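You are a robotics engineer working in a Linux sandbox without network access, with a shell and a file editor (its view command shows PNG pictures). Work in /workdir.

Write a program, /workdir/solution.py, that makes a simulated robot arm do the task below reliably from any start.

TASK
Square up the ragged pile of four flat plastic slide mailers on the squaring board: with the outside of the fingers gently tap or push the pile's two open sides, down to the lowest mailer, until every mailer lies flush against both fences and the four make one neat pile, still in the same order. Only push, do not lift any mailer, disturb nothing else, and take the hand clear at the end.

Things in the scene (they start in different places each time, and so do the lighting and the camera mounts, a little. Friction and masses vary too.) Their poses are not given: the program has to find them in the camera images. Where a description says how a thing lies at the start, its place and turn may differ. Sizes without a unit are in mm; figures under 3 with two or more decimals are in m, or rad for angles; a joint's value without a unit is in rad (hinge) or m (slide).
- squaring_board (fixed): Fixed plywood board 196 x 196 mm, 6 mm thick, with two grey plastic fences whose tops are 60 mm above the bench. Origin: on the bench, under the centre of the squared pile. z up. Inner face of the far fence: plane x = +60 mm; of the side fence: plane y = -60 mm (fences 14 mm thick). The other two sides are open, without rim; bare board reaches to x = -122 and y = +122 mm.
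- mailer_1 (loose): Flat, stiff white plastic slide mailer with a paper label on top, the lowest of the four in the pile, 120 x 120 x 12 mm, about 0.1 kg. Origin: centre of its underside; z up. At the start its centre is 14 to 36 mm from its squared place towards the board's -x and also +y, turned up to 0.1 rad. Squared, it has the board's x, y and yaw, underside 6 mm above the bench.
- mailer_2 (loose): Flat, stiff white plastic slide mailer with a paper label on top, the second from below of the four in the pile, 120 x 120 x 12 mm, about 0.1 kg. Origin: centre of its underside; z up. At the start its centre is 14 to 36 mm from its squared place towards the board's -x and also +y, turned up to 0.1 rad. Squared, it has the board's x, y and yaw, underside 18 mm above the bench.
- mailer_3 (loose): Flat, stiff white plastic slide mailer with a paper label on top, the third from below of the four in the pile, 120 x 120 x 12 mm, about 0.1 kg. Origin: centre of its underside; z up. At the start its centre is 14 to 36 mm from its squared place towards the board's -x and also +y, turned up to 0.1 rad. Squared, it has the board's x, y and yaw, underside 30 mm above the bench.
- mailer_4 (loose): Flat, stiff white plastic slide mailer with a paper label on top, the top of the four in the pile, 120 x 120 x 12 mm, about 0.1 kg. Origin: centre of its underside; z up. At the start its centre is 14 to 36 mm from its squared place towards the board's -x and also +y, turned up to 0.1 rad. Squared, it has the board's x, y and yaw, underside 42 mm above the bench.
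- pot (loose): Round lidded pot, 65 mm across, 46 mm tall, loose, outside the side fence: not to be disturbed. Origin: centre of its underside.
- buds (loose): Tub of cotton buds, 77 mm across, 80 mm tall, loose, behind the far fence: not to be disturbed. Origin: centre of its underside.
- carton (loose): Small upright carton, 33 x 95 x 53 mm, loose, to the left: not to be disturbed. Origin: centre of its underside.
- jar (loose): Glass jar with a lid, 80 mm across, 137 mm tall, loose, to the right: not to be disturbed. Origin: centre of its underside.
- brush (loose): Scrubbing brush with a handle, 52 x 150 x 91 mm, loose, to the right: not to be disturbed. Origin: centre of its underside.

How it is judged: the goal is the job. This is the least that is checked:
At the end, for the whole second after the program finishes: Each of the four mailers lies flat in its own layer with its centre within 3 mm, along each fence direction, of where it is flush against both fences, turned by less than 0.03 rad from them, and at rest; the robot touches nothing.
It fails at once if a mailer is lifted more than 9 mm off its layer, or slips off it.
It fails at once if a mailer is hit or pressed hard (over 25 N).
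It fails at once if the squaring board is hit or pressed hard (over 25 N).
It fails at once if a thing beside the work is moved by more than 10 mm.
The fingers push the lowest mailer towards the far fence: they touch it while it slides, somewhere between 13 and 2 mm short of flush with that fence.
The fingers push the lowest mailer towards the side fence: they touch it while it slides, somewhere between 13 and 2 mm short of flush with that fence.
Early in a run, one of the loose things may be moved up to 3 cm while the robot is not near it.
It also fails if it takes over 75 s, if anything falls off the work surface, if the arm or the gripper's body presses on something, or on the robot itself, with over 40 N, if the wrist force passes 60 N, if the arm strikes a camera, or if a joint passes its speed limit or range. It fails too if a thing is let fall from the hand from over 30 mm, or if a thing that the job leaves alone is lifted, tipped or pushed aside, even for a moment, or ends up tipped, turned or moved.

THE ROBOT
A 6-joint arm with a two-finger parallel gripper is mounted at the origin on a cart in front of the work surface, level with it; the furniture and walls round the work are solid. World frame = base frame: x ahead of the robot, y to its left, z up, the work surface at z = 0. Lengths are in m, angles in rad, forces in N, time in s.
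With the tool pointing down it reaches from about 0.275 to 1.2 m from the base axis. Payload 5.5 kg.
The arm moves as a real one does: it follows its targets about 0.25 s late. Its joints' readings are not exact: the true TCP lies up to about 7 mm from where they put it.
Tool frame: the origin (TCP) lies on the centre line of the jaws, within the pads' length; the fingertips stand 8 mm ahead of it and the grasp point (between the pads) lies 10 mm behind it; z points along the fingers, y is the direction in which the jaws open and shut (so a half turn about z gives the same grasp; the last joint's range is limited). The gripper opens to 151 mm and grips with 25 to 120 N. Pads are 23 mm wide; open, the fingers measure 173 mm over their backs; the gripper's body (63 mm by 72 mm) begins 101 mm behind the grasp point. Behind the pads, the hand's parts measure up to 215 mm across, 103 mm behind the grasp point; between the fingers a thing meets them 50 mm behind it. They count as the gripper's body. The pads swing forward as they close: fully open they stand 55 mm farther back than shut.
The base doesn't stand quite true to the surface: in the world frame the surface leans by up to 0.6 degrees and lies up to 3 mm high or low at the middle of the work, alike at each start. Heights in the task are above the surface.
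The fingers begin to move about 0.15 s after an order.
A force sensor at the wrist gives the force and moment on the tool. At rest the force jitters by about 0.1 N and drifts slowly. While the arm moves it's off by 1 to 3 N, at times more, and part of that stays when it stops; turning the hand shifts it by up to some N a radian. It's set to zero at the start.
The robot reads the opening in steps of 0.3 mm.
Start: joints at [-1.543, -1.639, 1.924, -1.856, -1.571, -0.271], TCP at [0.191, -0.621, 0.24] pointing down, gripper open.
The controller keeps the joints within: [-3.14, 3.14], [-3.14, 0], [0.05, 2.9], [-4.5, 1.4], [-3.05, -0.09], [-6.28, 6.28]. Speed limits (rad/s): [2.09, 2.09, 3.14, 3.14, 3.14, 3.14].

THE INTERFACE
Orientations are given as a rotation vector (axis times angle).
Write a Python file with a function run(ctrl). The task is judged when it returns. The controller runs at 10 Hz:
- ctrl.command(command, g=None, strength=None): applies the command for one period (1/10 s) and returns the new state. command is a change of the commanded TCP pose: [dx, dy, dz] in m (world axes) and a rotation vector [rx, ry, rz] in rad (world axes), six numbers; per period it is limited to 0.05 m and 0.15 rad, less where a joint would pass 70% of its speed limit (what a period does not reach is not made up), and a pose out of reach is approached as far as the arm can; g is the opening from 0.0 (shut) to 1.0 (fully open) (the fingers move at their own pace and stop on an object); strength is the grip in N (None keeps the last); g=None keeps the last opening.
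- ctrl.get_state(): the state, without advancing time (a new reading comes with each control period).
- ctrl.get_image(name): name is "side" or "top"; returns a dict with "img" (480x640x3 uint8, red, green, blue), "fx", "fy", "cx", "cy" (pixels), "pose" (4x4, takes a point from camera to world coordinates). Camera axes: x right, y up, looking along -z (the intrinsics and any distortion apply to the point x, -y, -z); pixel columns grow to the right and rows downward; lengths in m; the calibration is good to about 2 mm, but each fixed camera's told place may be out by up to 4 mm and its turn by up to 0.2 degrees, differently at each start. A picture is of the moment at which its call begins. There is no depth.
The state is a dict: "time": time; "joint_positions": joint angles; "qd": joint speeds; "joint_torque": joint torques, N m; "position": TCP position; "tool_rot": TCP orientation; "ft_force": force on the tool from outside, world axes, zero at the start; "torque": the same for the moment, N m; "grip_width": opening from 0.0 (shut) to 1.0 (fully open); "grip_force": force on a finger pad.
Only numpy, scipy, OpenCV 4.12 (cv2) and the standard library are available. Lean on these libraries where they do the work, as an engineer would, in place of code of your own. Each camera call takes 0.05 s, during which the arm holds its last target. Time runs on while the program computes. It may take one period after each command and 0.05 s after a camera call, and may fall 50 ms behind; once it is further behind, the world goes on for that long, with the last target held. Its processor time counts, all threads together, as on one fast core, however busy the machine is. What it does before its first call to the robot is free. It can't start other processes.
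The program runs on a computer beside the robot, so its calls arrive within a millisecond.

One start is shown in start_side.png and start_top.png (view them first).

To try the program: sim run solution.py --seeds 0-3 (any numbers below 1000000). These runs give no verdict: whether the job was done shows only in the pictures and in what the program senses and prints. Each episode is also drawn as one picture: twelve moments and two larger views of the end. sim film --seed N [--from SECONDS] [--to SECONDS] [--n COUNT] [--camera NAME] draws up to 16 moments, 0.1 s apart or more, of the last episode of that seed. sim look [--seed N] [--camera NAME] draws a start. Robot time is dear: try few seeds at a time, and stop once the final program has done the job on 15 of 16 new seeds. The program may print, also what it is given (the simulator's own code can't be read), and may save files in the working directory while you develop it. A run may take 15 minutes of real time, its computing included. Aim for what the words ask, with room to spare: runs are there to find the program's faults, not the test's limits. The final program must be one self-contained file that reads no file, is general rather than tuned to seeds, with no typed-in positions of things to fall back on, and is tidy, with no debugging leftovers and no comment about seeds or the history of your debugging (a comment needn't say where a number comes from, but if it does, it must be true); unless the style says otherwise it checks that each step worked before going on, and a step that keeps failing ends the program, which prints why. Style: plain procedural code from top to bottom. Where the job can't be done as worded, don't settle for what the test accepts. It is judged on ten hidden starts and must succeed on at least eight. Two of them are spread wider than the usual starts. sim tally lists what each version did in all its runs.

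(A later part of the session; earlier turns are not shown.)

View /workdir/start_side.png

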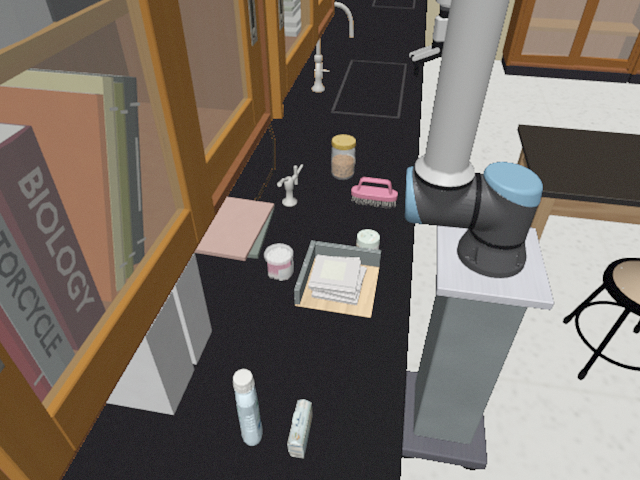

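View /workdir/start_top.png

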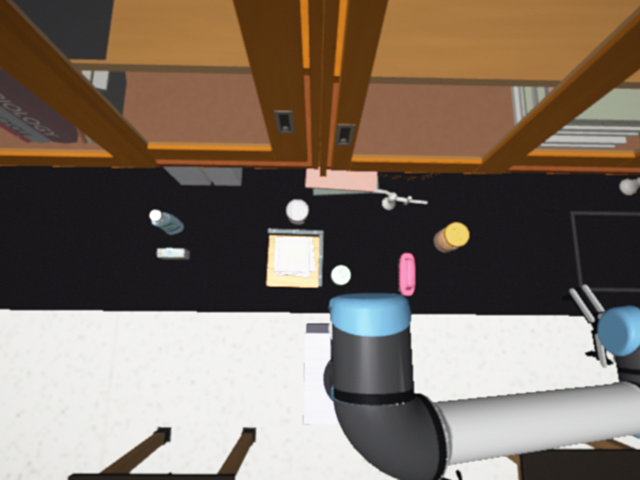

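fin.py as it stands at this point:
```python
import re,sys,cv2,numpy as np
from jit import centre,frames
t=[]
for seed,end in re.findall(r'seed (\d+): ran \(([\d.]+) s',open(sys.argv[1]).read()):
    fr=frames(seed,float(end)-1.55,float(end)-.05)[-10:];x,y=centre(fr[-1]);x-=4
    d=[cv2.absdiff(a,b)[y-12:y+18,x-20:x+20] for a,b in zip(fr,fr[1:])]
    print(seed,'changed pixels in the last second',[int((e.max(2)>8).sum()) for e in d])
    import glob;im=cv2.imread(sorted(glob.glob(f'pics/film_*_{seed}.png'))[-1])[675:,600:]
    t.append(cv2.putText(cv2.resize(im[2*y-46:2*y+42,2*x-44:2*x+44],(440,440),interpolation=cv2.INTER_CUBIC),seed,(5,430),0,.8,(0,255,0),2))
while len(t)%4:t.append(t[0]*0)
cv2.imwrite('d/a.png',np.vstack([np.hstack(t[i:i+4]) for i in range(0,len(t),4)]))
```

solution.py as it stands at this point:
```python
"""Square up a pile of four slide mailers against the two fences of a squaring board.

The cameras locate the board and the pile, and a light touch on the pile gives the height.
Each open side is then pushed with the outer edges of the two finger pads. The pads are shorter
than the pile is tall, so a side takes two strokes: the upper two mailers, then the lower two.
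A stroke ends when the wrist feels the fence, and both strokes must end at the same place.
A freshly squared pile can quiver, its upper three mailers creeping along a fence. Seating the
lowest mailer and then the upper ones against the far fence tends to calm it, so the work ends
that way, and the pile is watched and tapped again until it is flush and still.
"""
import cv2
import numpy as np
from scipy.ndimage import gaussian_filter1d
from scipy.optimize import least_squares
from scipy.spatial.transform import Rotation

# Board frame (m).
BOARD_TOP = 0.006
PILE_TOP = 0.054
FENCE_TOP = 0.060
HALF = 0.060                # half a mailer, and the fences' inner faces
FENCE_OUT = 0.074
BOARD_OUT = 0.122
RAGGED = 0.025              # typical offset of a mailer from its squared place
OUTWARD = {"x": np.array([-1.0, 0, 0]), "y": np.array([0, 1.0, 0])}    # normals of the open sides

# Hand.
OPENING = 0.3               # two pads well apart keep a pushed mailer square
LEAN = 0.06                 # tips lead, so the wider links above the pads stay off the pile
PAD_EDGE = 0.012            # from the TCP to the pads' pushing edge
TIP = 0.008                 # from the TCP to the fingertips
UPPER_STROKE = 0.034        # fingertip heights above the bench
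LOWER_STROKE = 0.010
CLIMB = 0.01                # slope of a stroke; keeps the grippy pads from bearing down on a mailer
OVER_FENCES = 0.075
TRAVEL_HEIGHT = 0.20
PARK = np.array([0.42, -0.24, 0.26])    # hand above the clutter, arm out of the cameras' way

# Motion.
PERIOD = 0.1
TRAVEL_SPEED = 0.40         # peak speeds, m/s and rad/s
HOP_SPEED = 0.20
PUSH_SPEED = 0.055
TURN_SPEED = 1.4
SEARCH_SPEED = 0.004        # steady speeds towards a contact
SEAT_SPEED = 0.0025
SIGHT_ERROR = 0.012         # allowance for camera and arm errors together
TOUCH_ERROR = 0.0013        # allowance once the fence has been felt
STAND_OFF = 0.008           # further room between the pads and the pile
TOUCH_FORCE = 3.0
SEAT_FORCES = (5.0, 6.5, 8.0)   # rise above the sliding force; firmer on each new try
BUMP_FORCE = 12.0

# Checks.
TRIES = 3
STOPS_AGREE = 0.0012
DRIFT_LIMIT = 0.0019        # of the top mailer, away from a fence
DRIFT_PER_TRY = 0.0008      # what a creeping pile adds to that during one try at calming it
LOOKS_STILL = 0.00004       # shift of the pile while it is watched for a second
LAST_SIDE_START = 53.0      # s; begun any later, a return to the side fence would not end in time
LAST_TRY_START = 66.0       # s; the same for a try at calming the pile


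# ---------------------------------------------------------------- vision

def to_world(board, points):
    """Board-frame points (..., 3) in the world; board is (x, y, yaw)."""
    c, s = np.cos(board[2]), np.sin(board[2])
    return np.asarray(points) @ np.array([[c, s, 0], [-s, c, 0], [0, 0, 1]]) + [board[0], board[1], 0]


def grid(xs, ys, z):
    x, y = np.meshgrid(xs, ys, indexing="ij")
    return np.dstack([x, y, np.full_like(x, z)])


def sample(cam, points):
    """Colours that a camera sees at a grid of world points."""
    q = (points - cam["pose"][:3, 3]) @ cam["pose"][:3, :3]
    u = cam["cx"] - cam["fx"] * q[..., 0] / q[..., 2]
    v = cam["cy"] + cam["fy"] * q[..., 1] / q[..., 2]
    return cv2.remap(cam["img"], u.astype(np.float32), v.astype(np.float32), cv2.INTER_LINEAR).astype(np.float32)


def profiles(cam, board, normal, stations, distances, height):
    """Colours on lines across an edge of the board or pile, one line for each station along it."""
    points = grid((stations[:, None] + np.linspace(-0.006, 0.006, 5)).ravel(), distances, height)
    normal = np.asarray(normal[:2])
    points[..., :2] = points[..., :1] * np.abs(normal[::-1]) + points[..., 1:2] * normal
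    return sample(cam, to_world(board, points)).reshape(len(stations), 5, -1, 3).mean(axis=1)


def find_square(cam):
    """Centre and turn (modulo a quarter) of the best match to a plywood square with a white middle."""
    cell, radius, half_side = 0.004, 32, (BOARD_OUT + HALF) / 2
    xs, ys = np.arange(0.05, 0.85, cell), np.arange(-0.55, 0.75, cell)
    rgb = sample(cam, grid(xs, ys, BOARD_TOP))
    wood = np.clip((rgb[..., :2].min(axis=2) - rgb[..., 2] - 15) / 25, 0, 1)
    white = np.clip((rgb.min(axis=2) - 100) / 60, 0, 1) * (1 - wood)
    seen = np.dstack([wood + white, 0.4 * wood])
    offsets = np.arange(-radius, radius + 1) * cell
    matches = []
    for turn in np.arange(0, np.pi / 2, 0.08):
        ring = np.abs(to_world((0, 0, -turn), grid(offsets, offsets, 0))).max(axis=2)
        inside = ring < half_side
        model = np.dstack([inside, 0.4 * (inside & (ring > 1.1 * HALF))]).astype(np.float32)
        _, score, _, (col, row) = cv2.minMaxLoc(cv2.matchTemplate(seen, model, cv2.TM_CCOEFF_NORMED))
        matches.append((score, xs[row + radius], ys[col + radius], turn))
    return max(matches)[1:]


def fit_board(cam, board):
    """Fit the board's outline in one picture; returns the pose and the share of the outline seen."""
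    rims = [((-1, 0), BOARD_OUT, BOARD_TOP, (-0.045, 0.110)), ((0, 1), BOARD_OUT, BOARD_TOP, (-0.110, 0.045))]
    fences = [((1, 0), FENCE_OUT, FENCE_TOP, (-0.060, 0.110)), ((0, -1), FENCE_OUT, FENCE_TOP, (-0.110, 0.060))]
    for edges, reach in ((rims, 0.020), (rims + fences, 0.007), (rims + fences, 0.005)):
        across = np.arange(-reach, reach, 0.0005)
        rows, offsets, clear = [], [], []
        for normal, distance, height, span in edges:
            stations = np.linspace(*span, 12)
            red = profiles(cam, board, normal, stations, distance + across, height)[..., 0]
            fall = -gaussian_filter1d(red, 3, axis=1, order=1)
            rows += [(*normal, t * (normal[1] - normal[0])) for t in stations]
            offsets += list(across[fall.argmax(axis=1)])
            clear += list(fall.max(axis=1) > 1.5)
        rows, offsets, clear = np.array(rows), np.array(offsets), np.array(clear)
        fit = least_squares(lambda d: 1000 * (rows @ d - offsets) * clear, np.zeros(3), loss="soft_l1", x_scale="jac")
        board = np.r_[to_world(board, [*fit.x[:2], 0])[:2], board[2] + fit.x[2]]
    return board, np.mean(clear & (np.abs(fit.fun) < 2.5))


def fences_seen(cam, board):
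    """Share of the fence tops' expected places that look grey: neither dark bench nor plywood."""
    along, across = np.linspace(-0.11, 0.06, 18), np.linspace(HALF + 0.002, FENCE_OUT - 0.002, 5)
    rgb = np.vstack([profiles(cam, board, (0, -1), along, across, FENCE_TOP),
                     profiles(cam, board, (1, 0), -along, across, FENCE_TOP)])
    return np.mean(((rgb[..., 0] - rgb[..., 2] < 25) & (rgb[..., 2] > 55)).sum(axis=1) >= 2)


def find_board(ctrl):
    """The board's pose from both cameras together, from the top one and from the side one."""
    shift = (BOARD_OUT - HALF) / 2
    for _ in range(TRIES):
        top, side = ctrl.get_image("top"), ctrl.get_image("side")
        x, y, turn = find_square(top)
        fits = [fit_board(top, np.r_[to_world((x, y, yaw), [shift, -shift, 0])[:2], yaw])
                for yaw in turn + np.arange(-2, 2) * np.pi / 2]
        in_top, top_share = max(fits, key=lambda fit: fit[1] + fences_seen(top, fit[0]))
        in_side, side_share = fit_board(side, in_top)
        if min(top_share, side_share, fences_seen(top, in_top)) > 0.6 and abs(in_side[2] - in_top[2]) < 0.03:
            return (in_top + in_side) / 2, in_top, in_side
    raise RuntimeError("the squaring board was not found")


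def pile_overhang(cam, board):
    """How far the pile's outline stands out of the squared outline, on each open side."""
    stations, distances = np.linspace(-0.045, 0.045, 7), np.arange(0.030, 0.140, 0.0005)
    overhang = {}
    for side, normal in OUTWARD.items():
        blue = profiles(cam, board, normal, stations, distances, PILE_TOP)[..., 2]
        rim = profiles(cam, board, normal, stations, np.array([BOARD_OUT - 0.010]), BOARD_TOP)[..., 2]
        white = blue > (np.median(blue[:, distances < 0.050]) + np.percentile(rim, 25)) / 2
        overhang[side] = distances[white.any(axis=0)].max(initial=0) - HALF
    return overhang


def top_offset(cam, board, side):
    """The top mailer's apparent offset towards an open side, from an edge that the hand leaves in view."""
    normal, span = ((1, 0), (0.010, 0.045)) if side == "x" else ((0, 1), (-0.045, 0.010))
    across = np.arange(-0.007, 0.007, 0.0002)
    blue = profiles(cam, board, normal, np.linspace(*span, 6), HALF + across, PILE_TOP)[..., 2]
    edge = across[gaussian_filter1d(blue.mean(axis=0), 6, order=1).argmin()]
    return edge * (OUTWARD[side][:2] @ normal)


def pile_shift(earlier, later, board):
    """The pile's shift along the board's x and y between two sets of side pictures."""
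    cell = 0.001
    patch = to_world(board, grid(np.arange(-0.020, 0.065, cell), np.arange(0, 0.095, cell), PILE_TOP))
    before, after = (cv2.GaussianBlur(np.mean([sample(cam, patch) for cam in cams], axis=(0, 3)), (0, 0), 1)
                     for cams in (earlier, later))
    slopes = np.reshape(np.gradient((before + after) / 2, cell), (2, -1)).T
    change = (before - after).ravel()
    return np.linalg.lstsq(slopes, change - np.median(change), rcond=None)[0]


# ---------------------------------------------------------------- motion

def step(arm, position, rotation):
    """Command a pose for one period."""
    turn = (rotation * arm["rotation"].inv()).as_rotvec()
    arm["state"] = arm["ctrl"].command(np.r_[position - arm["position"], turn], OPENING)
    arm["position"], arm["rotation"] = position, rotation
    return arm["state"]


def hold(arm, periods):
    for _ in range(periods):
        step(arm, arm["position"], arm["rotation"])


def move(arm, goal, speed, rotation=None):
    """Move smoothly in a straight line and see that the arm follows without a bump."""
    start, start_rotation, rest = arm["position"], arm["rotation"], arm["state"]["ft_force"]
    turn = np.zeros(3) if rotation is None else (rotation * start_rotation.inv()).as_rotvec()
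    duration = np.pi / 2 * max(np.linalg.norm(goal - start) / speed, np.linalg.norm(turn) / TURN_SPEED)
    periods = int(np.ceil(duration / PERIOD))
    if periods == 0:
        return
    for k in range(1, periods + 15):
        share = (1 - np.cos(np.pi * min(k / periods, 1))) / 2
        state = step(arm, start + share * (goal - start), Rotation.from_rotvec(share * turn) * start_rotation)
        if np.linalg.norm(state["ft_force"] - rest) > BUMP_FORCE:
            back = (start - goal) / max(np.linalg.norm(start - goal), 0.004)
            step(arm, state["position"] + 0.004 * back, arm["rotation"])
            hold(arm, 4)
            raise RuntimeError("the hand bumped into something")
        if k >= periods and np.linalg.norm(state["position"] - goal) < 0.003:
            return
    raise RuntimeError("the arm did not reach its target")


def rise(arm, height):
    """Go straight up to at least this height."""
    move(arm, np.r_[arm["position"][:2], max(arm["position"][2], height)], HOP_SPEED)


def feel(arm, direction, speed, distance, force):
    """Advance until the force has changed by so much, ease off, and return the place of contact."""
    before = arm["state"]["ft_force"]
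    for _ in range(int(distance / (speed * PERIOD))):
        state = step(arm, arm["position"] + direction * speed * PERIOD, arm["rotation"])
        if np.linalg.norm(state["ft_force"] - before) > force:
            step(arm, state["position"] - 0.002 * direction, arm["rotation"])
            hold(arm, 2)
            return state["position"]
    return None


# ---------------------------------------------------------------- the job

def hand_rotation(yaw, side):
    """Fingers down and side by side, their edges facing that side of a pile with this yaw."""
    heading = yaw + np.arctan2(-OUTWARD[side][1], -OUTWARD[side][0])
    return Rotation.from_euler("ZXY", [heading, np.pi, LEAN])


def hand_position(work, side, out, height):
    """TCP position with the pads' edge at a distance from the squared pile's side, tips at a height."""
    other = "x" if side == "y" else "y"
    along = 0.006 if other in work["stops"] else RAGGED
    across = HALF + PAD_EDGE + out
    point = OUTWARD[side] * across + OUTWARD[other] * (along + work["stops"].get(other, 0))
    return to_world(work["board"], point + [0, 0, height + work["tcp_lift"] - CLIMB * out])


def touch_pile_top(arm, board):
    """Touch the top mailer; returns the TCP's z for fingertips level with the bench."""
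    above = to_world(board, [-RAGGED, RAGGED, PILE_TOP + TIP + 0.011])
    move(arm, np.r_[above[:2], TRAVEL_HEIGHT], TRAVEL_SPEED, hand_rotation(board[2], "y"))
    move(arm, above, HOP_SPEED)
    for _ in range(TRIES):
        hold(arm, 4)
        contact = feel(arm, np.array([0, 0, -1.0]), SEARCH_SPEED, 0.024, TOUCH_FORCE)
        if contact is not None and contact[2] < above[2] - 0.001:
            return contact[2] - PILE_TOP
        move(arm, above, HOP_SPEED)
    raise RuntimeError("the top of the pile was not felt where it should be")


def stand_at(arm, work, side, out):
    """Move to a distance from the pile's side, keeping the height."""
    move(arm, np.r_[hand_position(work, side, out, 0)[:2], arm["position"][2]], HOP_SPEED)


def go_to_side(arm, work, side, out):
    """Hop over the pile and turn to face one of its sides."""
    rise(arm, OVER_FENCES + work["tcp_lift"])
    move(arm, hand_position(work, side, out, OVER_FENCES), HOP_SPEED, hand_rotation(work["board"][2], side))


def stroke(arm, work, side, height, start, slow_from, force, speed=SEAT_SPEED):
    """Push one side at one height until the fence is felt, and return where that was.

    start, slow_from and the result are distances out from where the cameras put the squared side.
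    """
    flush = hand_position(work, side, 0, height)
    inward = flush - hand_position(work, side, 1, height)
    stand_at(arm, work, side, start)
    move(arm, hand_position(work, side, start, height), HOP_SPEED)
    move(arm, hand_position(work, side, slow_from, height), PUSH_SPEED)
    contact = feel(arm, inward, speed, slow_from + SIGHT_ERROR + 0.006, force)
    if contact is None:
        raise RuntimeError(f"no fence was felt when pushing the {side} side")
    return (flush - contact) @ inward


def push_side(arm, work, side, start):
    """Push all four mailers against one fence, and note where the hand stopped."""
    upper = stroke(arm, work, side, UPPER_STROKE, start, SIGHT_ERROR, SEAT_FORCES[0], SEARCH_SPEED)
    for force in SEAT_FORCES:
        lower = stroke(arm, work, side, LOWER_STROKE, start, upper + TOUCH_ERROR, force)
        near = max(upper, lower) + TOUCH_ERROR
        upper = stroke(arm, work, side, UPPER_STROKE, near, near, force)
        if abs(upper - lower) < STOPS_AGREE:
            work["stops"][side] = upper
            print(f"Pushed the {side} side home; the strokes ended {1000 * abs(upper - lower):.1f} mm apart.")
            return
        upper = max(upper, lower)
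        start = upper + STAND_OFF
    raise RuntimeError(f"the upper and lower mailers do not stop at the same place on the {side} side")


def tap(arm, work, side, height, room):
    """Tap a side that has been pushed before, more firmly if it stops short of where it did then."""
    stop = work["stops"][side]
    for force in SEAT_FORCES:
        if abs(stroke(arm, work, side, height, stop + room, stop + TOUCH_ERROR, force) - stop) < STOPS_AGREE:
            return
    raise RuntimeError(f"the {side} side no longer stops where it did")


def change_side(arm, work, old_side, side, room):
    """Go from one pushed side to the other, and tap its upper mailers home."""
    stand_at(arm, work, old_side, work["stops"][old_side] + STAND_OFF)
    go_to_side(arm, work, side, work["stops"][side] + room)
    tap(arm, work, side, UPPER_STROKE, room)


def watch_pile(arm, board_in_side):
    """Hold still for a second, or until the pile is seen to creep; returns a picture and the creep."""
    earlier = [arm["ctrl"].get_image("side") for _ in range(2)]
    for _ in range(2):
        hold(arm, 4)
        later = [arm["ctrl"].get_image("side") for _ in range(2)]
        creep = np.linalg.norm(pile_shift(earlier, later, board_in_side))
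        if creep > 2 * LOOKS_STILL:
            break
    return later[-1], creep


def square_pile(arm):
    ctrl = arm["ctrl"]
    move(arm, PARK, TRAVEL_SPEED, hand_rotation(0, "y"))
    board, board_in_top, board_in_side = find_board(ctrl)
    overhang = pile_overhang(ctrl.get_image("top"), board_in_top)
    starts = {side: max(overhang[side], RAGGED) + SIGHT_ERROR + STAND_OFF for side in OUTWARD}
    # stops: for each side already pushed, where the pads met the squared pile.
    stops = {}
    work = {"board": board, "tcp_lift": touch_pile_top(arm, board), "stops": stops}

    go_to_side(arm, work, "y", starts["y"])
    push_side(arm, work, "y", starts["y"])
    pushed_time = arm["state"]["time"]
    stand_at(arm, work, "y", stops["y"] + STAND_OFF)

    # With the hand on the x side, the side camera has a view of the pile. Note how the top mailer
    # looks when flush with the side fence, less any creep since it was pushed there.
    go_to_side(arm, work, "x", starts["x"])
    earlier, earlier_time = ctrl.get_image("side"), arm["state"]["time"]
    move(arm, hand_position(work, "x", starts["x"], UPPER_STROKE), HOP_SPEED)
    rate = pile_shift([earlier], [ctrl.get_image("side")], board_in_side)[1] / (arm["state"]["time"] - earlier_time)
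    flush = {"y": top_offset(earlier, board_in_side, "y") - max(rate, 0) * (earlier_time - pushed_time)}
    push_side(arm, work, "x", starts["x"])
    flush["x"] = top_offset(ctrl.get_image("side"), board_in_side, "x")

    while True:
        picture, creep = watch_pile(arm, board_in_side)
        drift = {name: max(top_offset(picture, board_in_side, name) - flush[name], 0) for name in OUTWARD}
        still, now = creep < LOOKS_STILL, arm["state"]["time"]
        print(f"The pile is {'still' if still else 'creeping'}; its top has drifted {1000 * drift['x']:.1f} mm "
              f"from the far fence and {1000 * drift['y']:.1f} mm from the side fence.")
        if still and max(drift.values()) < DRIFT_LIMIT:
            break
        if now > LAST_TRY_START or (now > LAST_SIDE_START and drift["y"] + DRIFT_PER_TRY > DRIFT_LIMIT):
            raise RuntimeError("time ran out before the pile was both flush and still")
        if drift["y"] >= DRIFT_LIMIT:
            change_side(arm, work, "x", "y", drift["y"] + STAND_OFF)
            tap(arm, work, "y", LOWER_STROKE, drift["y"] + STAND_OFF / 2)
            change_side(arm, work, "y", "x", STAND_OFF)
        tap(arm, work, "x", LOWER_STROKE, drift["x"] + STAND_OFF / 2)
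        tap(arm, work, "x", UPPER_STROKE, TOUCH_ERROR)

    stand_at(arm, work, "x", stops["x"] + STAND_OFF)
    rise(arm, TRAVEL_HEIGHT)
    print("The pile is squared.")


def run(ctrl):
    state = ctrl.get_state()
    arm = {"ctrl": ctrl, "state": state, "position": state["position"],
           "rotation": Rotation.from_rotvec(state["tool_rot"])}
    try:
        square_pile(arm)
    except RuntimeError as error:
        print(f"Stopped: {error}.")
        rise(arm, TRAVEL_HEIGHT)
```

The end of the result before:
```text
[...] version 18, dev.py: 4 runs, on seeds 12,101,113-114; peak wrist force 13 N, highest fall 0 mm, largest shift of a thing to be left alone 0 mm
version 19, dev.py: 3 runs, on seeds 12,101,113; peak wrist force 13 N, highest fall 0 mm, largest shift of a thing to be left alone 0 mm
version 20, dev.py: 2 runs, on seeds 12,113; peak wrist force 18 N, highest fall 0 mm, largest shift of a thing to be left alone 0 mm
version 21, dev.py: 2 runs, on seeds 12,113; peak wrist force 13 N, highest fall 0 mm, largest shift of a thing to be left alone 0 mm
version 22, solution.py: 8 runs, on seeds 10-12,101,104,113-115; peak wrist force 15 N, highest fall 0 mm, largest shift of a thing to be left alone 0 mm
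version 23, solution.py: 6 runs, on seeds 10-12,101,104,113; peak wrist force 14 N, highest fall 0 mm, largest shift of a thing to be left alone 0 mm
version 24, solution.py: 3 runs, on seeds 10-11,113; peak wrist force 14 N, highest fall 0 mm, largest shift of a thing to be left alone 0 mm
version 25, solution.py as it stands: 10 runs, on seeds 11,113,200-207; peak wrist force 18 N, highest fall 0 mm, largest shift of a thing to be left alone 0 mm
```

```bash
cd /workdir && ls -t d/f*.txt | head -3; grep -v drawn $(ls -t d/f*.txt | head -1) | cut -c1-170
```

```text
d/f1.txt
d/f3.txt
d/f2.txt
seed 200: ran (46.6 s, 0.1 s of it while the program computed)
  peaks (forces smoothed over 0.04 s; joint_speed as a share of its limit): {'wrist_N': 11.27, 'joint_speed': 0.46}
  printed:
    Pushed the y side home; the strokes ended 0.1 mm apart.
    Pushed the x side home; the strokes ended 0.2 mm apart.
    The pile is still; its top has drifted 0.0 mm from the far fence and 0.2 mm from the side fence.
    The pile is squared.
seed 201: ran (46.2 s, 0.3 s of it while the program computed)
  peaks (forces smoothed over 0.04 s; joint_speed as a share of its limit): {'wrist_N': 16.43, 'joint_speed': 0.51}
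  printed:
    Pushed the y side home; the strokes ended 0.1 mm apart.
    Pushed the x side home; the strokes ended 0.2 mm apart.
    The pile is still; its top has drifted 0.0 mm from the far fence and 0.0 mm from the side fence.
    The pile is squared.
seed 202: ran (58.72 s, 0.32 s of it while the program computed)
  peaks (forces smoothed over 0.04 s; joint_speed as a share of its limit): {'wrist_N': 12.2, 'joint_speed': 0.51}
  printed:
    Pushed the y side home; the strokes ended 0.2 mm apart.
    Pushed the x side home; the strokes ended 0.1 mm apart.
    The pile is creeping; its top has drifted 0.2 mm from the far fence and 0.2 mm from the side fence.
    The pile is creeping; its top has drifted 0.2 mm from the far fence and 0.6 mm from the side fence.
    The pile is creeping; its top has drifted 0.0 mm from the far fence and 1.6 mm from the side fence.
    The pile is creeping; its top has drifted 0.0 mm from the far fence and 3.8 mm from the side fence.
    Stopped: time ran out before the pile was both flush and still.
seed 203: ran (46.9 s, 0.2 s of it while the program computed)
  peaks (forces smoothed over 0.04 s; joint_speed as a share of its limit): {'wrist_N': 18.42, 'joint_speed': 0.52}
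  printed:
    Pushed the y side home; the strokes ended 0.2 mm apart.
    Pushed the x side home; the strokes ended 0.2 mm apart.
    The pile is still; its top has drifted 0.0 mm from the far fence and 0.4 mm from the side fence.
    The pile is squared.
seed 204: ran (54.55 s, 0.25 s of it while the program computed)
  peaks (forces smoothed over 0.04 s; joint_speed as a share of its limit): {'wrist_N': 14.36, 'joint_speed': 0.45}
  printed:
    Pushed the y side home; the strokes ended 0.0 mm apart.
    Pushed the x side home; the strokes ended 0.2 mm apart.
    The pile is creeping; its top has drifted 0.2 mm from the far fence and 0.2 mm from the side fence.
    The pile is creeping; its top has drifted 0.0 mm from the far fence and 0.6 mm from the side fence.
    The pile is still; its top has drifted 0.0 mm from the far fence and 1.4 mm from the side fence.
    The pile is squared.
seed 205: ran (69.86 s, 0.16 s of it while the program computed)
  peaks (forces smoothed over 0.04 s; joint_speed as a share of its limit): {'wrist_N': 11.57, 'joint_speed': 0.48}
  printed:
    Pushed the y side home; the strokes ended 0.1 mm apart.
    Pushed the x side home; the strokes ended 0.1 mm apart.
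    The pile is creeping; its top has drifted 0.0 mm from the far fence and 0.0 mm from the side fence.
    The pile is creeping; its top has drifted 0.0 mm from the far fence and 0.0 mm from the side fence.
    The pile is creeping; its top has drifted 0.0 mm from the far fence and 0.0 mm from the side fence.
    The pile is creeping; its top has drifted 0.2 mm from the far fence and 0.2 mm from the side fence.
    The pile is creeping; its top has drifted 0.2 mm from the far fence and 0.4 mm from the side fence.
    The pile is creeping; its top has drifted 0.0 mm from the far fence and 1.0 mm from the side fence.
    Stopped: time ran out before the pile was both flush and still.
seed 206: ran (63.52 s, 0.32 s of it while the program computed)
  peaks (forces smoothed over 0.04 s; joint_speed as a share of its limit): {'wrist_N': 17.6, 'joint_speed': 0.48}
  printed:
    Pushed the y side home; the strokes ended 0.1 mm apart.
    Pushed the x side home; the strokes ended 0.0 mm apart.
    The pile is still; its top has drifted 0.0 mm from the far fence and 2.0 mm from the side fence.
    The pile is still; its top has drifted 0.2 mm from the far fence and 0.0 mm from the side fence.
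    The pile is squared.
seed 207: ran (46.49 s, 0.39 s of it while the program computed)
  peaks (forces smoothed over 0.04 s; joint_speed as a share of its limit): {'wrist_N': 10.58, 'joint_speed': 0.5}
  printed:
    Pushed the y side home; the strokes ended 0.1 mm apart.
    Pushed the x side home; the strokes ended 0.0 mm apart.
    The pile is still; its top has drifted 0.0 mm from the far fence and 1.2 mm from the side fence.
    The pile is squared.
8 run
```

```bash
cd /workdir && cp solution.py d/v25.py && python3 - <<'E'
s=open('solution.py').read()
s=s.replace('''LAST_SIDE_START = 53.0      # s; begun any later, a return to the side fence would not end in time
LAST_TRY_START = 66.0       # s; the same for a try at calming the pile
''','''LAST_ROUND_START = 53.0     # s; begun any later, tapping both sides again would not end in time
LAST_SIDE_START = 61.5      # s; the same for tapping towards the side fence only
LAST_TRY_START = 66.0       # s; the same for a try at calming the pile
''')
s=s.replace('''        if now > LAST_TRY_START or (now > LAST_SIDE_START and drift["y"] + DRIFT_PER_TRY > DRIFT_LIMIT):
            raise RuntimeError("time ran out before the pile was both flush and still")
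        if drift["y"] >= DRIFT_LIMIT:
''','''        if now > LAST_TRY_START or (now > LAST_ROUND_START and drift["y"] + DRIFT_PER_TRY > DRIFT_LIMIT):
            if now < LAST_SIDE_START:
                # Leave the pile flush, although no time remains to see whether it then stays still.
                change_side(arm, work, "x", "y", drift["y"] + STAND_OFF)
                tap(arm, work, "y", LOWER_STROKE, drift["y"] + STAND_OFF / 2)
                tap(arm, work, "y", UPPER_STROKE, TOUCH_ERROR)
                stand_at(arm, work, "y", stops["y"] + STAND_OFF)
                raise RuntimeError("the pile was tapped flush again, but too late to see it stay still")
            raise RuntimeError("time ran out before the pile was both flush and still")
        if drift["y"] >= DRIFT_LIMIT:
''')
open('solution.py','w').write(s)
E
sim run solution.py --seeds 202 | tee d/f1.txt | grep -v drawn; python3 fin.py d/f1.txt
```

```text
seed 202: ran (69.12 s, 0.32 s of it while the program computed)
  peaks (forces smoothed over 0.04 s; joint_speed as a share of its limit): {'wrist_N': 12.2, 'joint_speed': 0.51}
  printed:
    Pushed the y side home; the strokes ended 0.2 mm apart.
    Pushed the x side home; the strokes ended 0.1 mm apart.
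    The pile is creeping; its top has drifted 0.2 mm from the far fence and 0.2 mm from the side fence.
    The pile is creeping; its top has drifted 0.2 mm from the far fence and 0.6 mm from the side fence.
    The pile is creeping; its top has drifted 0.0 mm from the far fence and 1.6 mm from the side fence.
    The pile is creeping; its top has drifted 0.0 mm from the far fence and 3.8 mm from the side fence.
    Stopped: the pile was tapped flush again, but too late to see it stay still.
1 run
202 changed pixels in the last second [12, 17, 3, 4, 4, 7, 5, 8, 11]
```

```bash
cd /workdir && sed -i 's/^LAST_SIDE_START = 61.5 /LAST_SIDE_START = 60.5 /' solution.py && grep -n "^LAST" solution.py
```

View /workdir/d/a.png

```text
60:LAST_ROUND_START = 53.0     # s; begun any later, tapping both sides again would not end in time
61:LAST_SIDE_START = 60.5      # s; the same for tapping towards the side fence only
62:LAST_TRY_START = 66.0       # s; the same for a try at calming the pile
```

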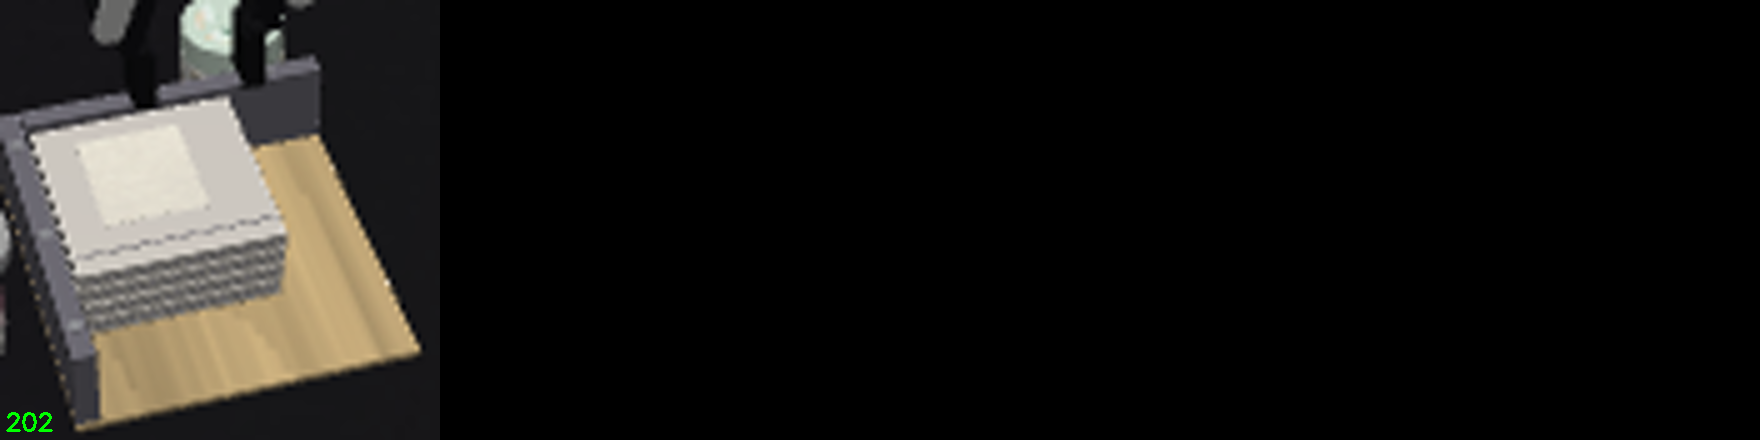

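```bash
cd /workdir && sim run solution.py --seeds 300-307 | tee d/g1.txt | grep -v drawn | cut -c1-150; python3 fin.py d/g1.txt
```

View /workdir/d/a.png

```text
seed 300: ran (45.13 s, 0.23 s of it while the program computed)
  peaks (forces smoothed over 0.04 s; joint_speed as a share of its limit): {'wrist_N': 14.51, 'joint_speed': 0.47}
  printed:
    Pushed the y side home; the strokes ended 0.2 mm apart.
    Pushed the x side home; the strokes ended 0.3 mm apart.
    The pile is still; its top has drifted 0.0 mm from the far fence and 0.0 mm from the side fence.
    The pile is squared.
seed 301: ran (45.42 s, 0.12 s of it while the program computed)
  peaks (forces smoothed over 0.04 s; joint_speed as a share of its limit): {'wrist_N': 14.4, 'joint_speed': 0.54}
  printed:
    Pushed the y side home; the strokes ended 0.0 mm apart.
    Pushed the x side home; the strokes ended 0.1 mm apart.
    The pile is still; its top has drifted 0.0 mm from the far fence and 0.4 mm from the side fence.
    The pile is squared.
seed 302: ran (50.25 s, 0.15 s of it while the program computed)
  peaks (forces smoothed over 0.04 s; joint_speed as a share of its limit): {'wrist_N': 11.75, 'joint_speed': 0.48}
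  printed:
    Pushed the y side home; the strokes ended 0.1 mm apart.
    Pushed the x side home; the strokes ended 0.1 mm apart.
    The pile is creeping; its top has drifted 0.0 mm from the far fence and 0.2 mm from the side fence.
    The pile is still; its top has drifted 0.0 mm from the far fence and 1.2 mm from the side fence.
    The pile is squared.
seed 303: ran (45.34 s, 0.24 s of it while the program computed)
  peaks (forces smoothed over 0.04 s; joint_speed as a share of its limit): {'wrist_N': 16.8, 'joint_speed': 0.45}
  printed:
    Pushed the y side home; the strokes ended 0.2 mm apart.
    Pushed the x side home; the strokes ended 0.3 mm apart.
    The pile is still; its top has drifted 0.0 mm from the far fence and 0.0 mm from the side fence.
    The pile is squared.
seed 304: ran (45.76 s, 0.26 s of it while the program computed)
  peaks (forces smoothed over 0.04 s; joint_speed as a share of its limit): {'wrist_N': 11.71, 'joint_speed': 0.51}
  printed:
    Pushed the y side home; the strokes ended 0.1 mm apart.
    Pushed the x side home; the strokes ended 0.1 mm apart.
    The pile is still; its top has drifted 0.0 mm from the far fence and 1.4 mm from the side fence.
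    The pile is squared.
seed 305: ran (45.34 s, 0.14 s of it while the program computed)
  peaks (forces smoothed over 0.04 s; joint_speed as a share of its limit): {'wrist_N': 14.76, 'joint_speed': 0.49}
  printed:
    Pushed the y side home; the strokes ended 0.2 mm apart.
    Pushed the x side home; the strokes ended 0.0 mm apart.
    The pile is still; its top has drifted 0.0 mm from the far fence and 0.4 mm from the side fence.
    The pile is squared.
seed 306: ran (45.33 s, 0.12 s of it while the program computed)
  peaks (forces smoothed over 0.04 s; joint_speed as a share of its limit): {'wrist_N': 9.09, 'joint_speed': 0.54}
  printed:
    Pushed the y side home; the strokes ended 0.2 mm apart.
    Pushed the x side home; the strokes ended 0.1 mm apart.
    The pile is still; its top has drifted 0.0 mm from the far fence and 0.9 mm from the side fence.
    The pile is squared.
seed 307: ran (45.06 s, 0.26 s of it while the program computed)
  peaks (forces smoothed over 0.04 s; joint_speed as a share of its limit): {'wrist_N': 15.98, 'joint_speed': 0.55}
  printed:
    Pushed the y side home; the strokes ended 0.2 mm apart.
    Pushed the x side home; the strokes ended 0.0 mm apart.
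    The pile is still; its top has drifted 0.0 mm from the far fence and 0.4 mm from the side fence.
    The pile is squared.
8 run
300 changed pixels in the last second [1, 1, 1, 1, 0, 0, 1, 1, 1]
301 changed pixels in the last second [0, 0, 0, 0, 0, 0, 0, 0, 0]
302 changed pixels in the last second [0, 0, 0, 0, 0, 0, 0, 0, 0]
303 changed pixels in the last second [0, 0, 0, 0, 0, 0, 0, 0, 0]
304 changed pixels in the last second [0, 0, 0, 0, 0, 0, 0, 0, 0]
305 changed pixels in the last second [0, 0, 0, 0, 0, 0, 0, 0, 0]
306 changed pixels in the last second [0, 0, 0, 0, 0, 0, 0, 0, 0]
307 changed pixels in the last second [0, 0, 0, 0, 0, 0, 0, 0, 0]
```

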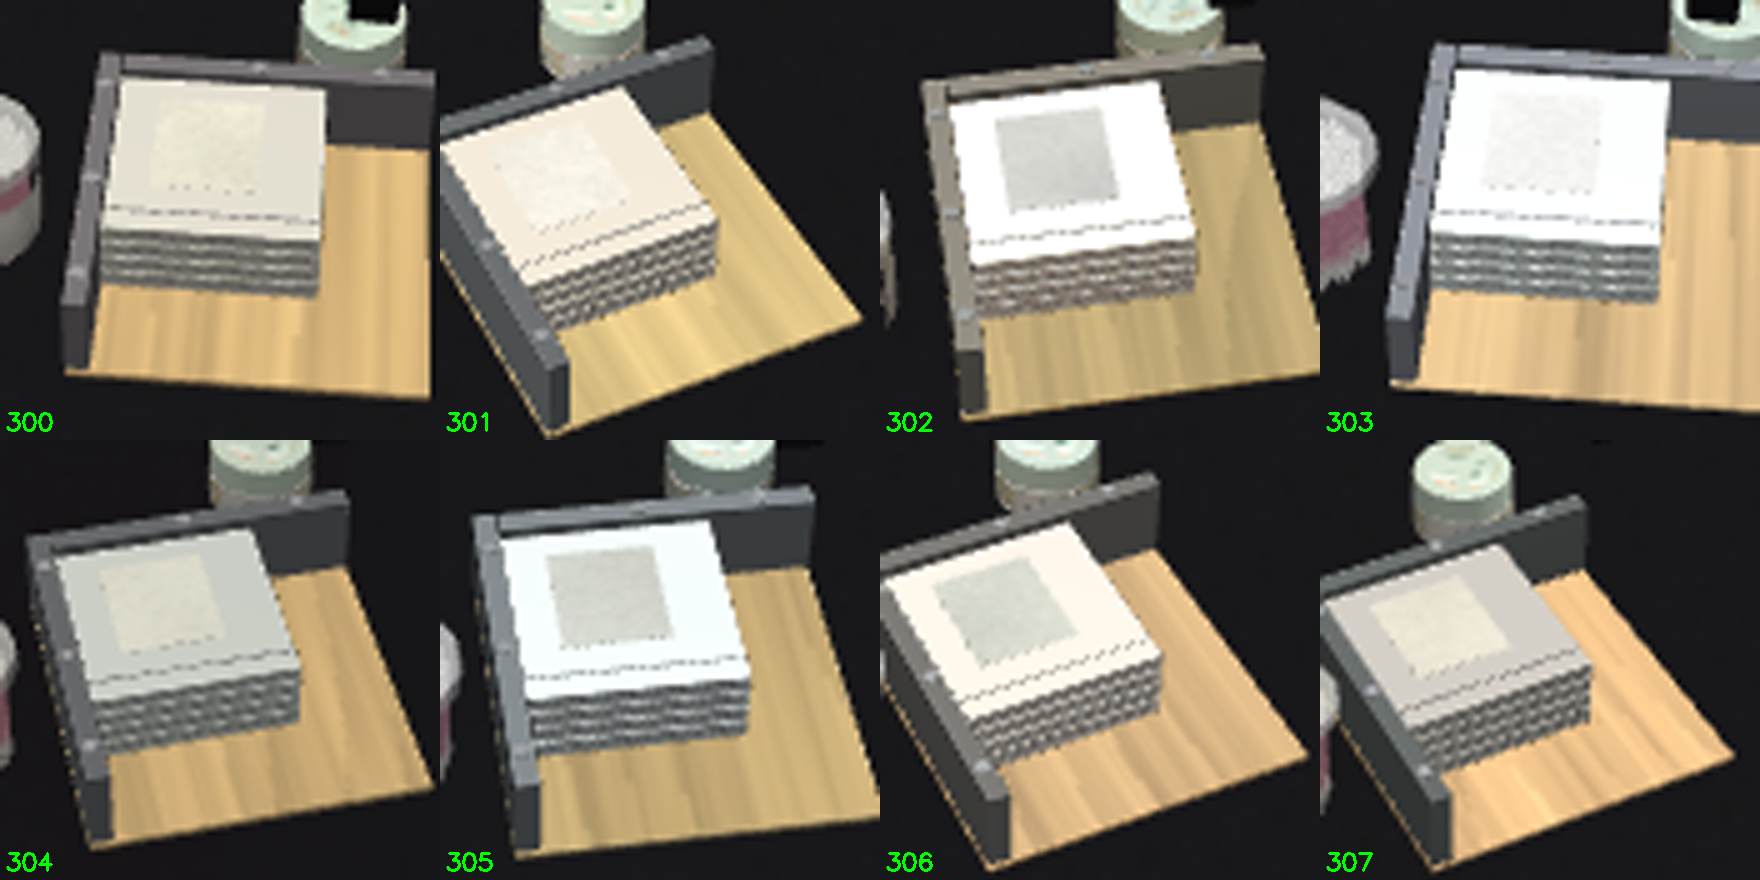

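```bash
cd /workdir && sim run solution.py --seeds 308-315 | tee d/g2.txt | grep -v drawn | cut -c1-150; python3 fin.py d/g2.txt; sim tally | tail -3
```

View /workdir/d/a.png

```text
seed 308: ran (64.34 s, 0.24 s of it while the program computed)
  peaks (forces smoothed over 0.04 s; joint_speed as a share of its limit): {'wrist_N': 12.6, 'joint_speed': 0.52}
  printed:
    Pushed the y side home; the strokes ended 0.2 mm apart.
    Pushed the x side home; the strokes ended 0.2 mm apart.
    The pile is still; its top has drifted 0.0 mm from the far fence and 2.7 mm from the side fence.
    The pile is creeping; its top has drifted 0.0 mm from the far fence and 3.3 mm from the side fence.
    Stopped: time ran out before the pile was both flush and still.
seed 309: ran (47.93 s, 0.33 s of it while the program computed)
  peaks (forces smoothed over 0.04 s; joint_speed as a share of its limit): {'wrist_N': 11.47, 'joint_speed': 0.54}
  printed:
    Pushed the y side home; the strokes ended 0.0 mm apart.
    Pushed the x side home; the strokes ended 0.1 mm apart.
    The pile is creeping; its top has drifted 0.2 mm from the far fence and 0.6 mm from the side fence.
    The pile is still; its top has drifted 0.0 mm from the far fence and 1.2 mm from the side fence.
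    The pile is squared.
seed 310: ran (71.18 s, 0.17 s of it while the program computed)
  peaks (forces smoothed over 0.04 s; joint_speed as a share of its limit): {'wrist_N': 15.37, 'joint_speed': 0.49}
  printed:
    Pushed the y side home; the strokes ended 0.1 mm apart.
    Pushed the x side home; the strokes ended 0.3 mm apart.
    The pile is creeping; its top has drifted 0.0 mm from the far fence and 0.2 mm from the side fence.
    The pile is creeping; its top has drifted 0.0 mm from the far fence and 0.4 mm from the side fence.
    The pile is creeping; its top has drifted 0.0 mm from the far fence and 1.0 mm from the side fence.
    The pile is creeping; its top has drifted 0.0 mm from the far fence and 1.6 mm from the side fence.
    Stopped: the pile was tapped flush again, but too late to see it stay still.
seed 311: ran (45.71 s, 0.31 s of it while the program computed)
  peaks (forces smoothed over 0.04 s; joint_speed as a share of its limit): {'wrist_N': 16.41, 'joint_speed': 0.53}
  printed:
    Pushed the y side home; the strokes ended 0.1 mm apart.
    Pushed the x side home; the strokes ended 0.2 mm apart.
    The pile is still; its top has drifted 0.0 mm from the far fence and 0.0 mm from the side fence.
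    The pile is squared.
seed 312: ran (44.15 s, 0.25 s of it while the program computed)
  peaks (forces smoothed over 0.04 s; joint_speed as a share of its limit): {'wrist_N': 17.9, 'joint_speed': 0.46}
  printed:
    Pushed the y side home; the strokes ended 0.1 mm apart.
    Pushed the x side home; the strokes ended 0.4 mm apart.
    The pile is still; its top has drifted 0.0 mm from the far fence and 0.0 mm from the side fence.
    The pile is squared.
seed 313: ran (47.24 s, 0.34 s of it while the program computed)
  peaks (forces smoothed over 0.04 s; joint_speed as a share of its limit): {'wrist_N': 16.47, 'joint_speed': 0.48}
  printed:
    Pushed the y side home; the strokes ended 0.2 mm apart.
    Pushed the x side home; the strokes ended 0.1 mm apart.
    The pile is still; its top has drifted 0.0 mm from the far fence and 0.8 mm from the side fence.
    The pile is squared.
seed 314: ran (45.88 s, 0.28 s of it while the program computed)
  peaks (forces smoothed over 0.04 s; joint_speed as a share of its limit): {'wrist_N': 13.02, 'joint_speed': 0.48}
  printed:
    Pushed the y side home; the strokes ended 0.0 mm apart.
    Pushed the x side home; the strokes ended 0.1 mm apart.
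    The pile is still; its top has drifted 0.0 mm from the far fence and 0.2 mm from the side fence.
    The pile is squared.
seed 315: ran (45.66 s, 0.26 s of it while the program computed)
  peaks (forces smoothed over 0.04 s; joint_speed as a share of its limit): {'wrist_N': 12.76, 'joint_speed': 0.48}
  printed:
    Pushed the y side home; the strokes ended 0.2 mm apart.
    Pushed the x side home; the strokes ended 0.2 mm apart.
    The pile is still; its top has drifted 0.0 mm from the far fence and 0.0 mm from the side fence.
    The pile is squared.
8 run
308 changed pixels in the last second [6, 6, 8, 6, 7, 8, 7, 7, 8]
309 changed pixels in the last second [0, 0, 0, 0, 0, 0, 0, 0, 0]
310 changed pixels in the last second [0, 0, 0, 0, 0, 0, 0, 0, 0]
311 changed pixels in the last second [0, 0, 0, 0, 0, 0, 0, 0, 0]
312 changed pixels in the last second [0, 0, 0, 0, 0, 0, 0, 0, 0]
313 changed pixels in the last second [0, 0, 0, 0, 0, 0, 0, 0, 0]
314 changed pixels in the last second [0, 0, 0, 0, 0, 0, 0, 0, 0]
315 changed pixels in the last second [0, 0, 0, 0, 0, 0, 0, 0, 0]
version 25, solution.py: 10 runs, on seeds 11,113,200-207; peak wrist force 18 N, highest fall 0 mm, largest shift of a thing to be left alone 0 mm
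version 26, solution.py: 1 runs, on seeds 202; peak wrist force 12 N, highest fall 0 mm, largest shift of a thing to be left alone 0 mm
version 27, solution.py as it stands: 16 runs, on seeds 300-315; peak wrist force 18 N, highest fall 0 mm, largest shift of a thing to be left alone 0 mm
```

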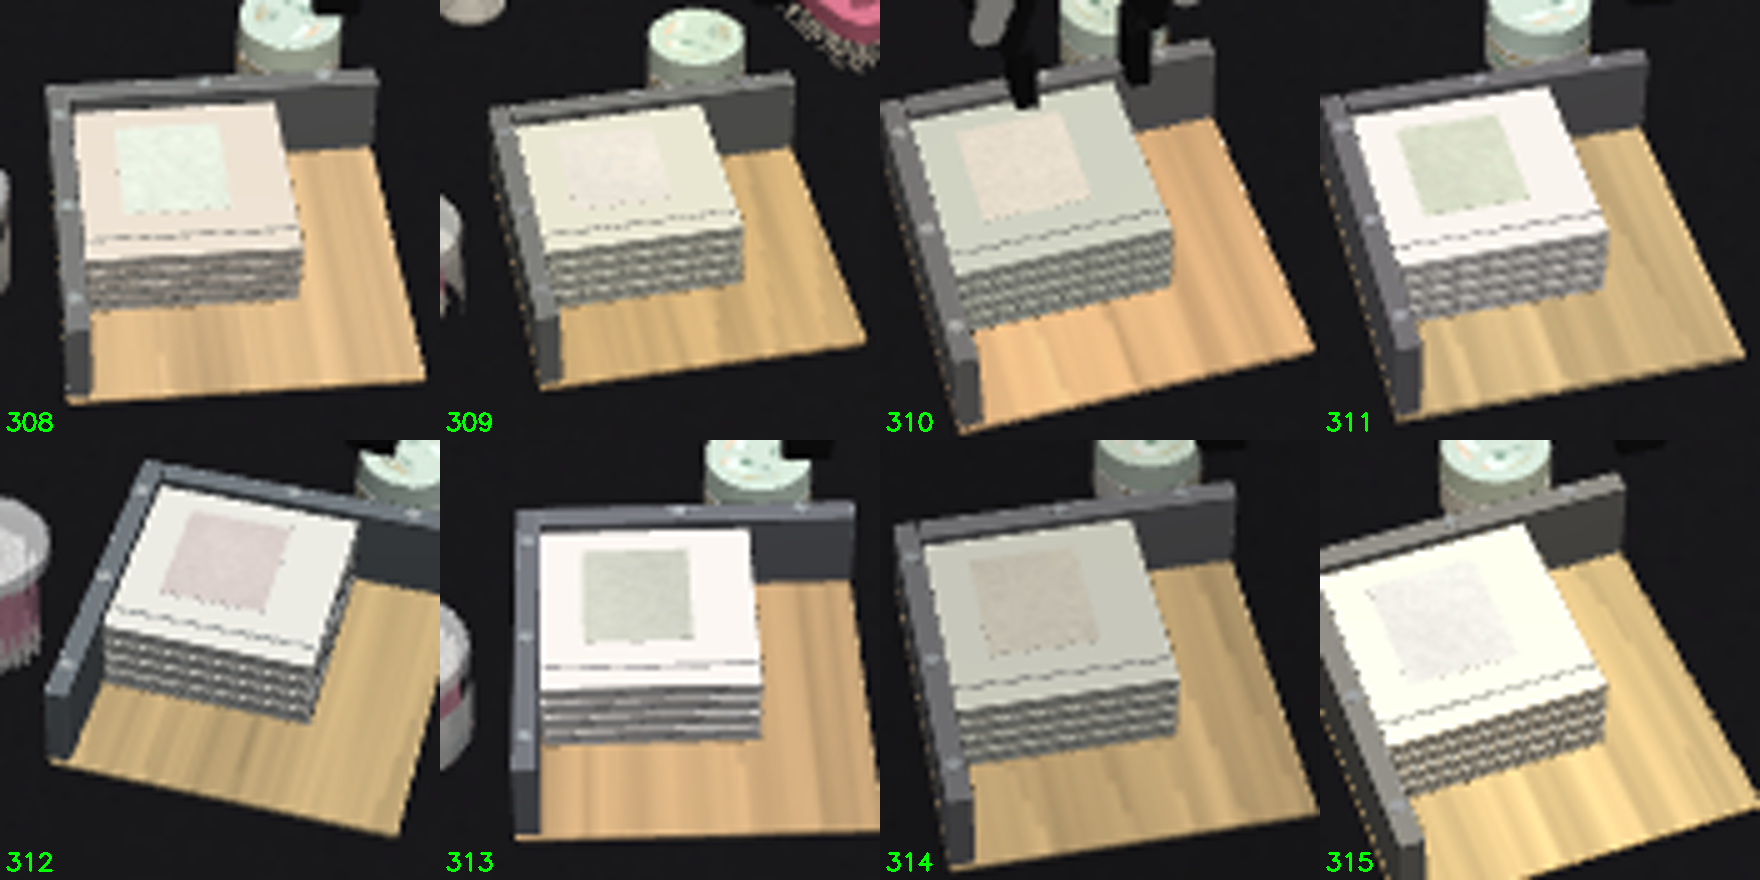

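```bash
cd /workdir && cat jit.py; sim film --help 2>&1 | head -20
```

```text
import cv2,numpy as np,sys,subprocess
def frames(seed,a,b,cam='side',n=16):
  f=subprocess.run(f'sim film --seed {seed} --from {a} --to {b} --n {n} --camera {cam}',shell=True,capture_output=True,text=True).stdout.split()[-1]
  im=cv2.imread(f);return [im[r*225:r*225+225,c*300:c*300+300] for r in range(im.shape[0]//225) for c in range(4)][:n]
def centre(fr):
  f=fr.astype(int);m=((f[...,2]-f[...,0]>35)&(f[...,1]>95)&(f[...,2]-f[...,1]<60)).astype('u1');m[:95]=0;m[170:]=0;m[:,:125]=0;m[:,190:]=0
  n,l,st,c=cv2.connectedComponentsWithStats(m);k=1+st[1:,4].argmax();x,y,w,h=st[k,:4];return x+w//2,y+h//2-4
if __name__=='__main__':
  t=[]
  for seed,end in zip(sys.argv[1::2],sys.argv[2::2]):
    fr=frames(seed,float(end)-3.1,float(end)-.1)[1::2];x,y=centre(fr[-1]);fr=[f[y-18:y+18,x-20:x+20] for f in fr]
    d=[cv2.absdiff(a,b) for a,b in zip(fr,fr[1:])]
    print(seed,[int((e.max(2)>8).sum()) for e in d])
    t.append(np.vstack([cv2.resize(a,None,fx=5,fy=5,interpolation=0) for a in(fr[-1],cv2.multiply(np.max(d,0),(6,6,6,6)))]))
  while len(t)%8:t.append(t[0]*0)
  cv2.imwrite('d/a.png',np.vstack([np.hstack(t[i:i+8]) for i in range(0,len(t),8)]))
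usage: sim film [-h] [--seed SEED] [--from START] [--to STOP] [--n N]
                [--camera CAMERA]

options:
  -h, --help       show this help message and exit
  --seed SEED
  --from START
  --to STOP
  --n N
  --camera CAMERA
```

```bash
cd /workdir && cat > d/chk.py <<'E'
import sys;sys.path.insert(0,'.')
from jit import *
t=[]
for seed,end in (('300',45.13),('310',71.18),('308',64.34),('301',45.42)):
  for cam in('side','top'):
    fr=frames(seed,end-1.55,end-.05,cam)
    if cam=='side':
      x,y=centre(fr[-1]);x-=4
      d=[cv2.absdiff(a,b)[y-12:y+18,x-20:x+20].max(2) for a,b in zip(fr,fr[1:])]
      print(seed,[(int((e>8).sum()),int(e.max()),tuple(int(i) for i in np.unravel_index(e.argmax(),e.shape))) for e in d[-10:]])
      c=[f[y-24:y+24,x-24:x+24] for f in fr[-9:]]
      dd=np.max([cv2.absdiff(a,b) for a,b in zip(c,c[1:])],0)
      t.append(np.vstack([cv2.resize(a,None,fx=8,fy=8,interpolation=0) for a in(c[-1],cv2.multiply(dd,(8,8,8,8)))]))
cv2.imwrite('d/a.png',np.hstack(t))
E
python3 d/chk.py
```

View /workdir/d/a.png

```text
300 [(1, 27, (9, 11)), (1, 27, (9, 11)), (1, 27, (9, 11)), (1, 27, (9, 11)), (1, 27, (9, 11)), (0, 1, (14, 26)), (0, 1, (14, 26)), (1, 27, (9, 11)), (1, 27, (9, 11)), (1, 27, (9, 11))]
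310 [(0, 0, (0, 0)), (0, 0, (0, 0)), (0, 0, (0, 0)), (0, 0, (0, 0)), (0, 0, (0, 0)), (0, 0, (0, 0)), (0, 0, (0, 0)), (0, 0, (0, 0)), (0, 0, (0, 0)), (0, 0, (0, 0))]
308 [(6, 35, (17, 19)), (6, 46, (0, 7)), (6, 34, (15, 25)), (8, 41, (12, 11)), (6, 34, (15, 23)), (7, 34, (15, 13)), (8, 41, (12, 15)), (7, 27, (17, 8)), (7, 34, (14, 23)), (8, 41, (12, 24))]
301 [(0, 1, (17, 12)), (0, 1, (17, 12)), (0, 0, (0, 0)), (0, 0, (0, 0)), (0, 0, (0, 0)), (0, 0, (0, 0)), (0, 0, (0, 0)), (0, 1, (17, 12)), (0, 1, (17, 12)), (0, 1, (17, 12))]
```

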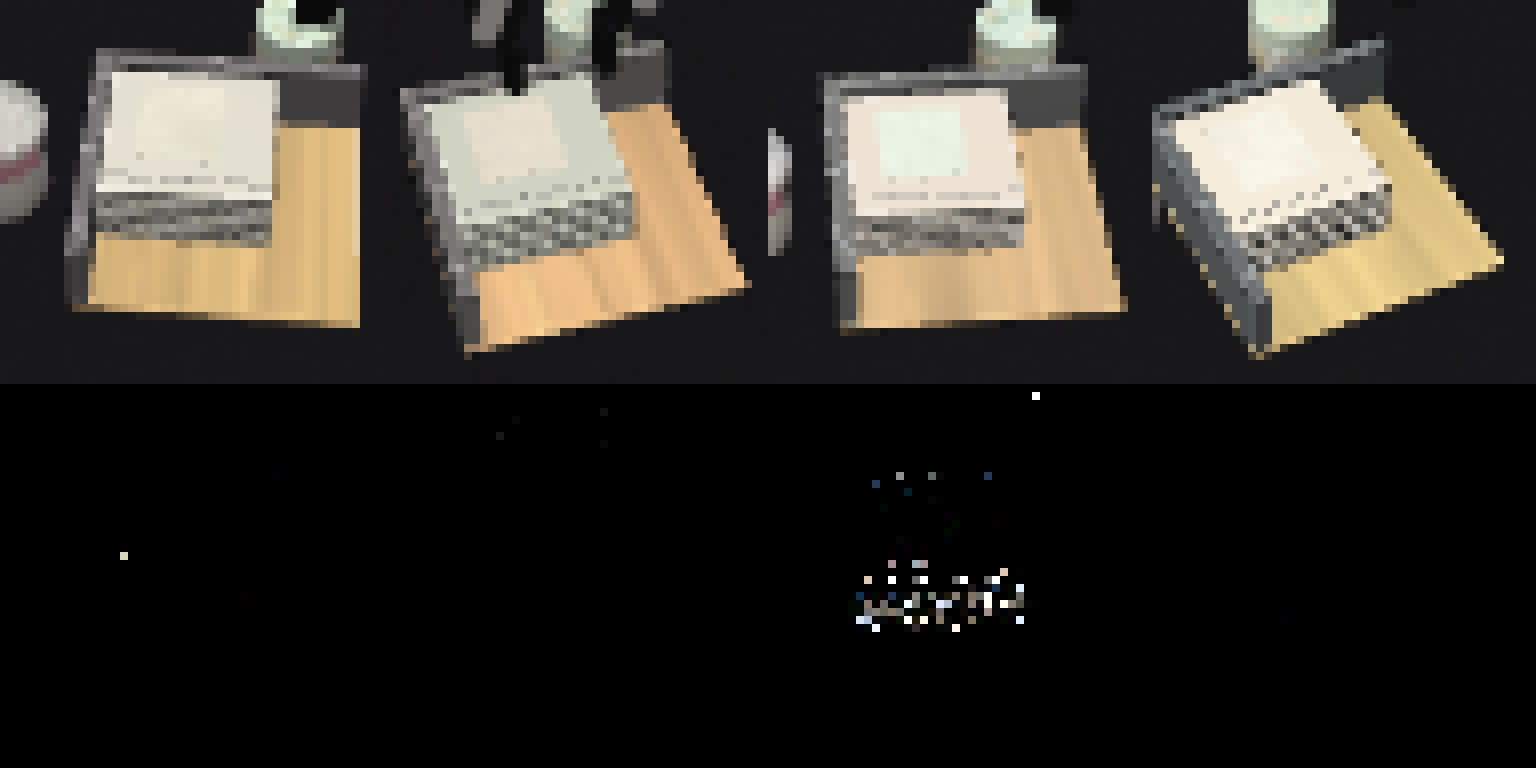

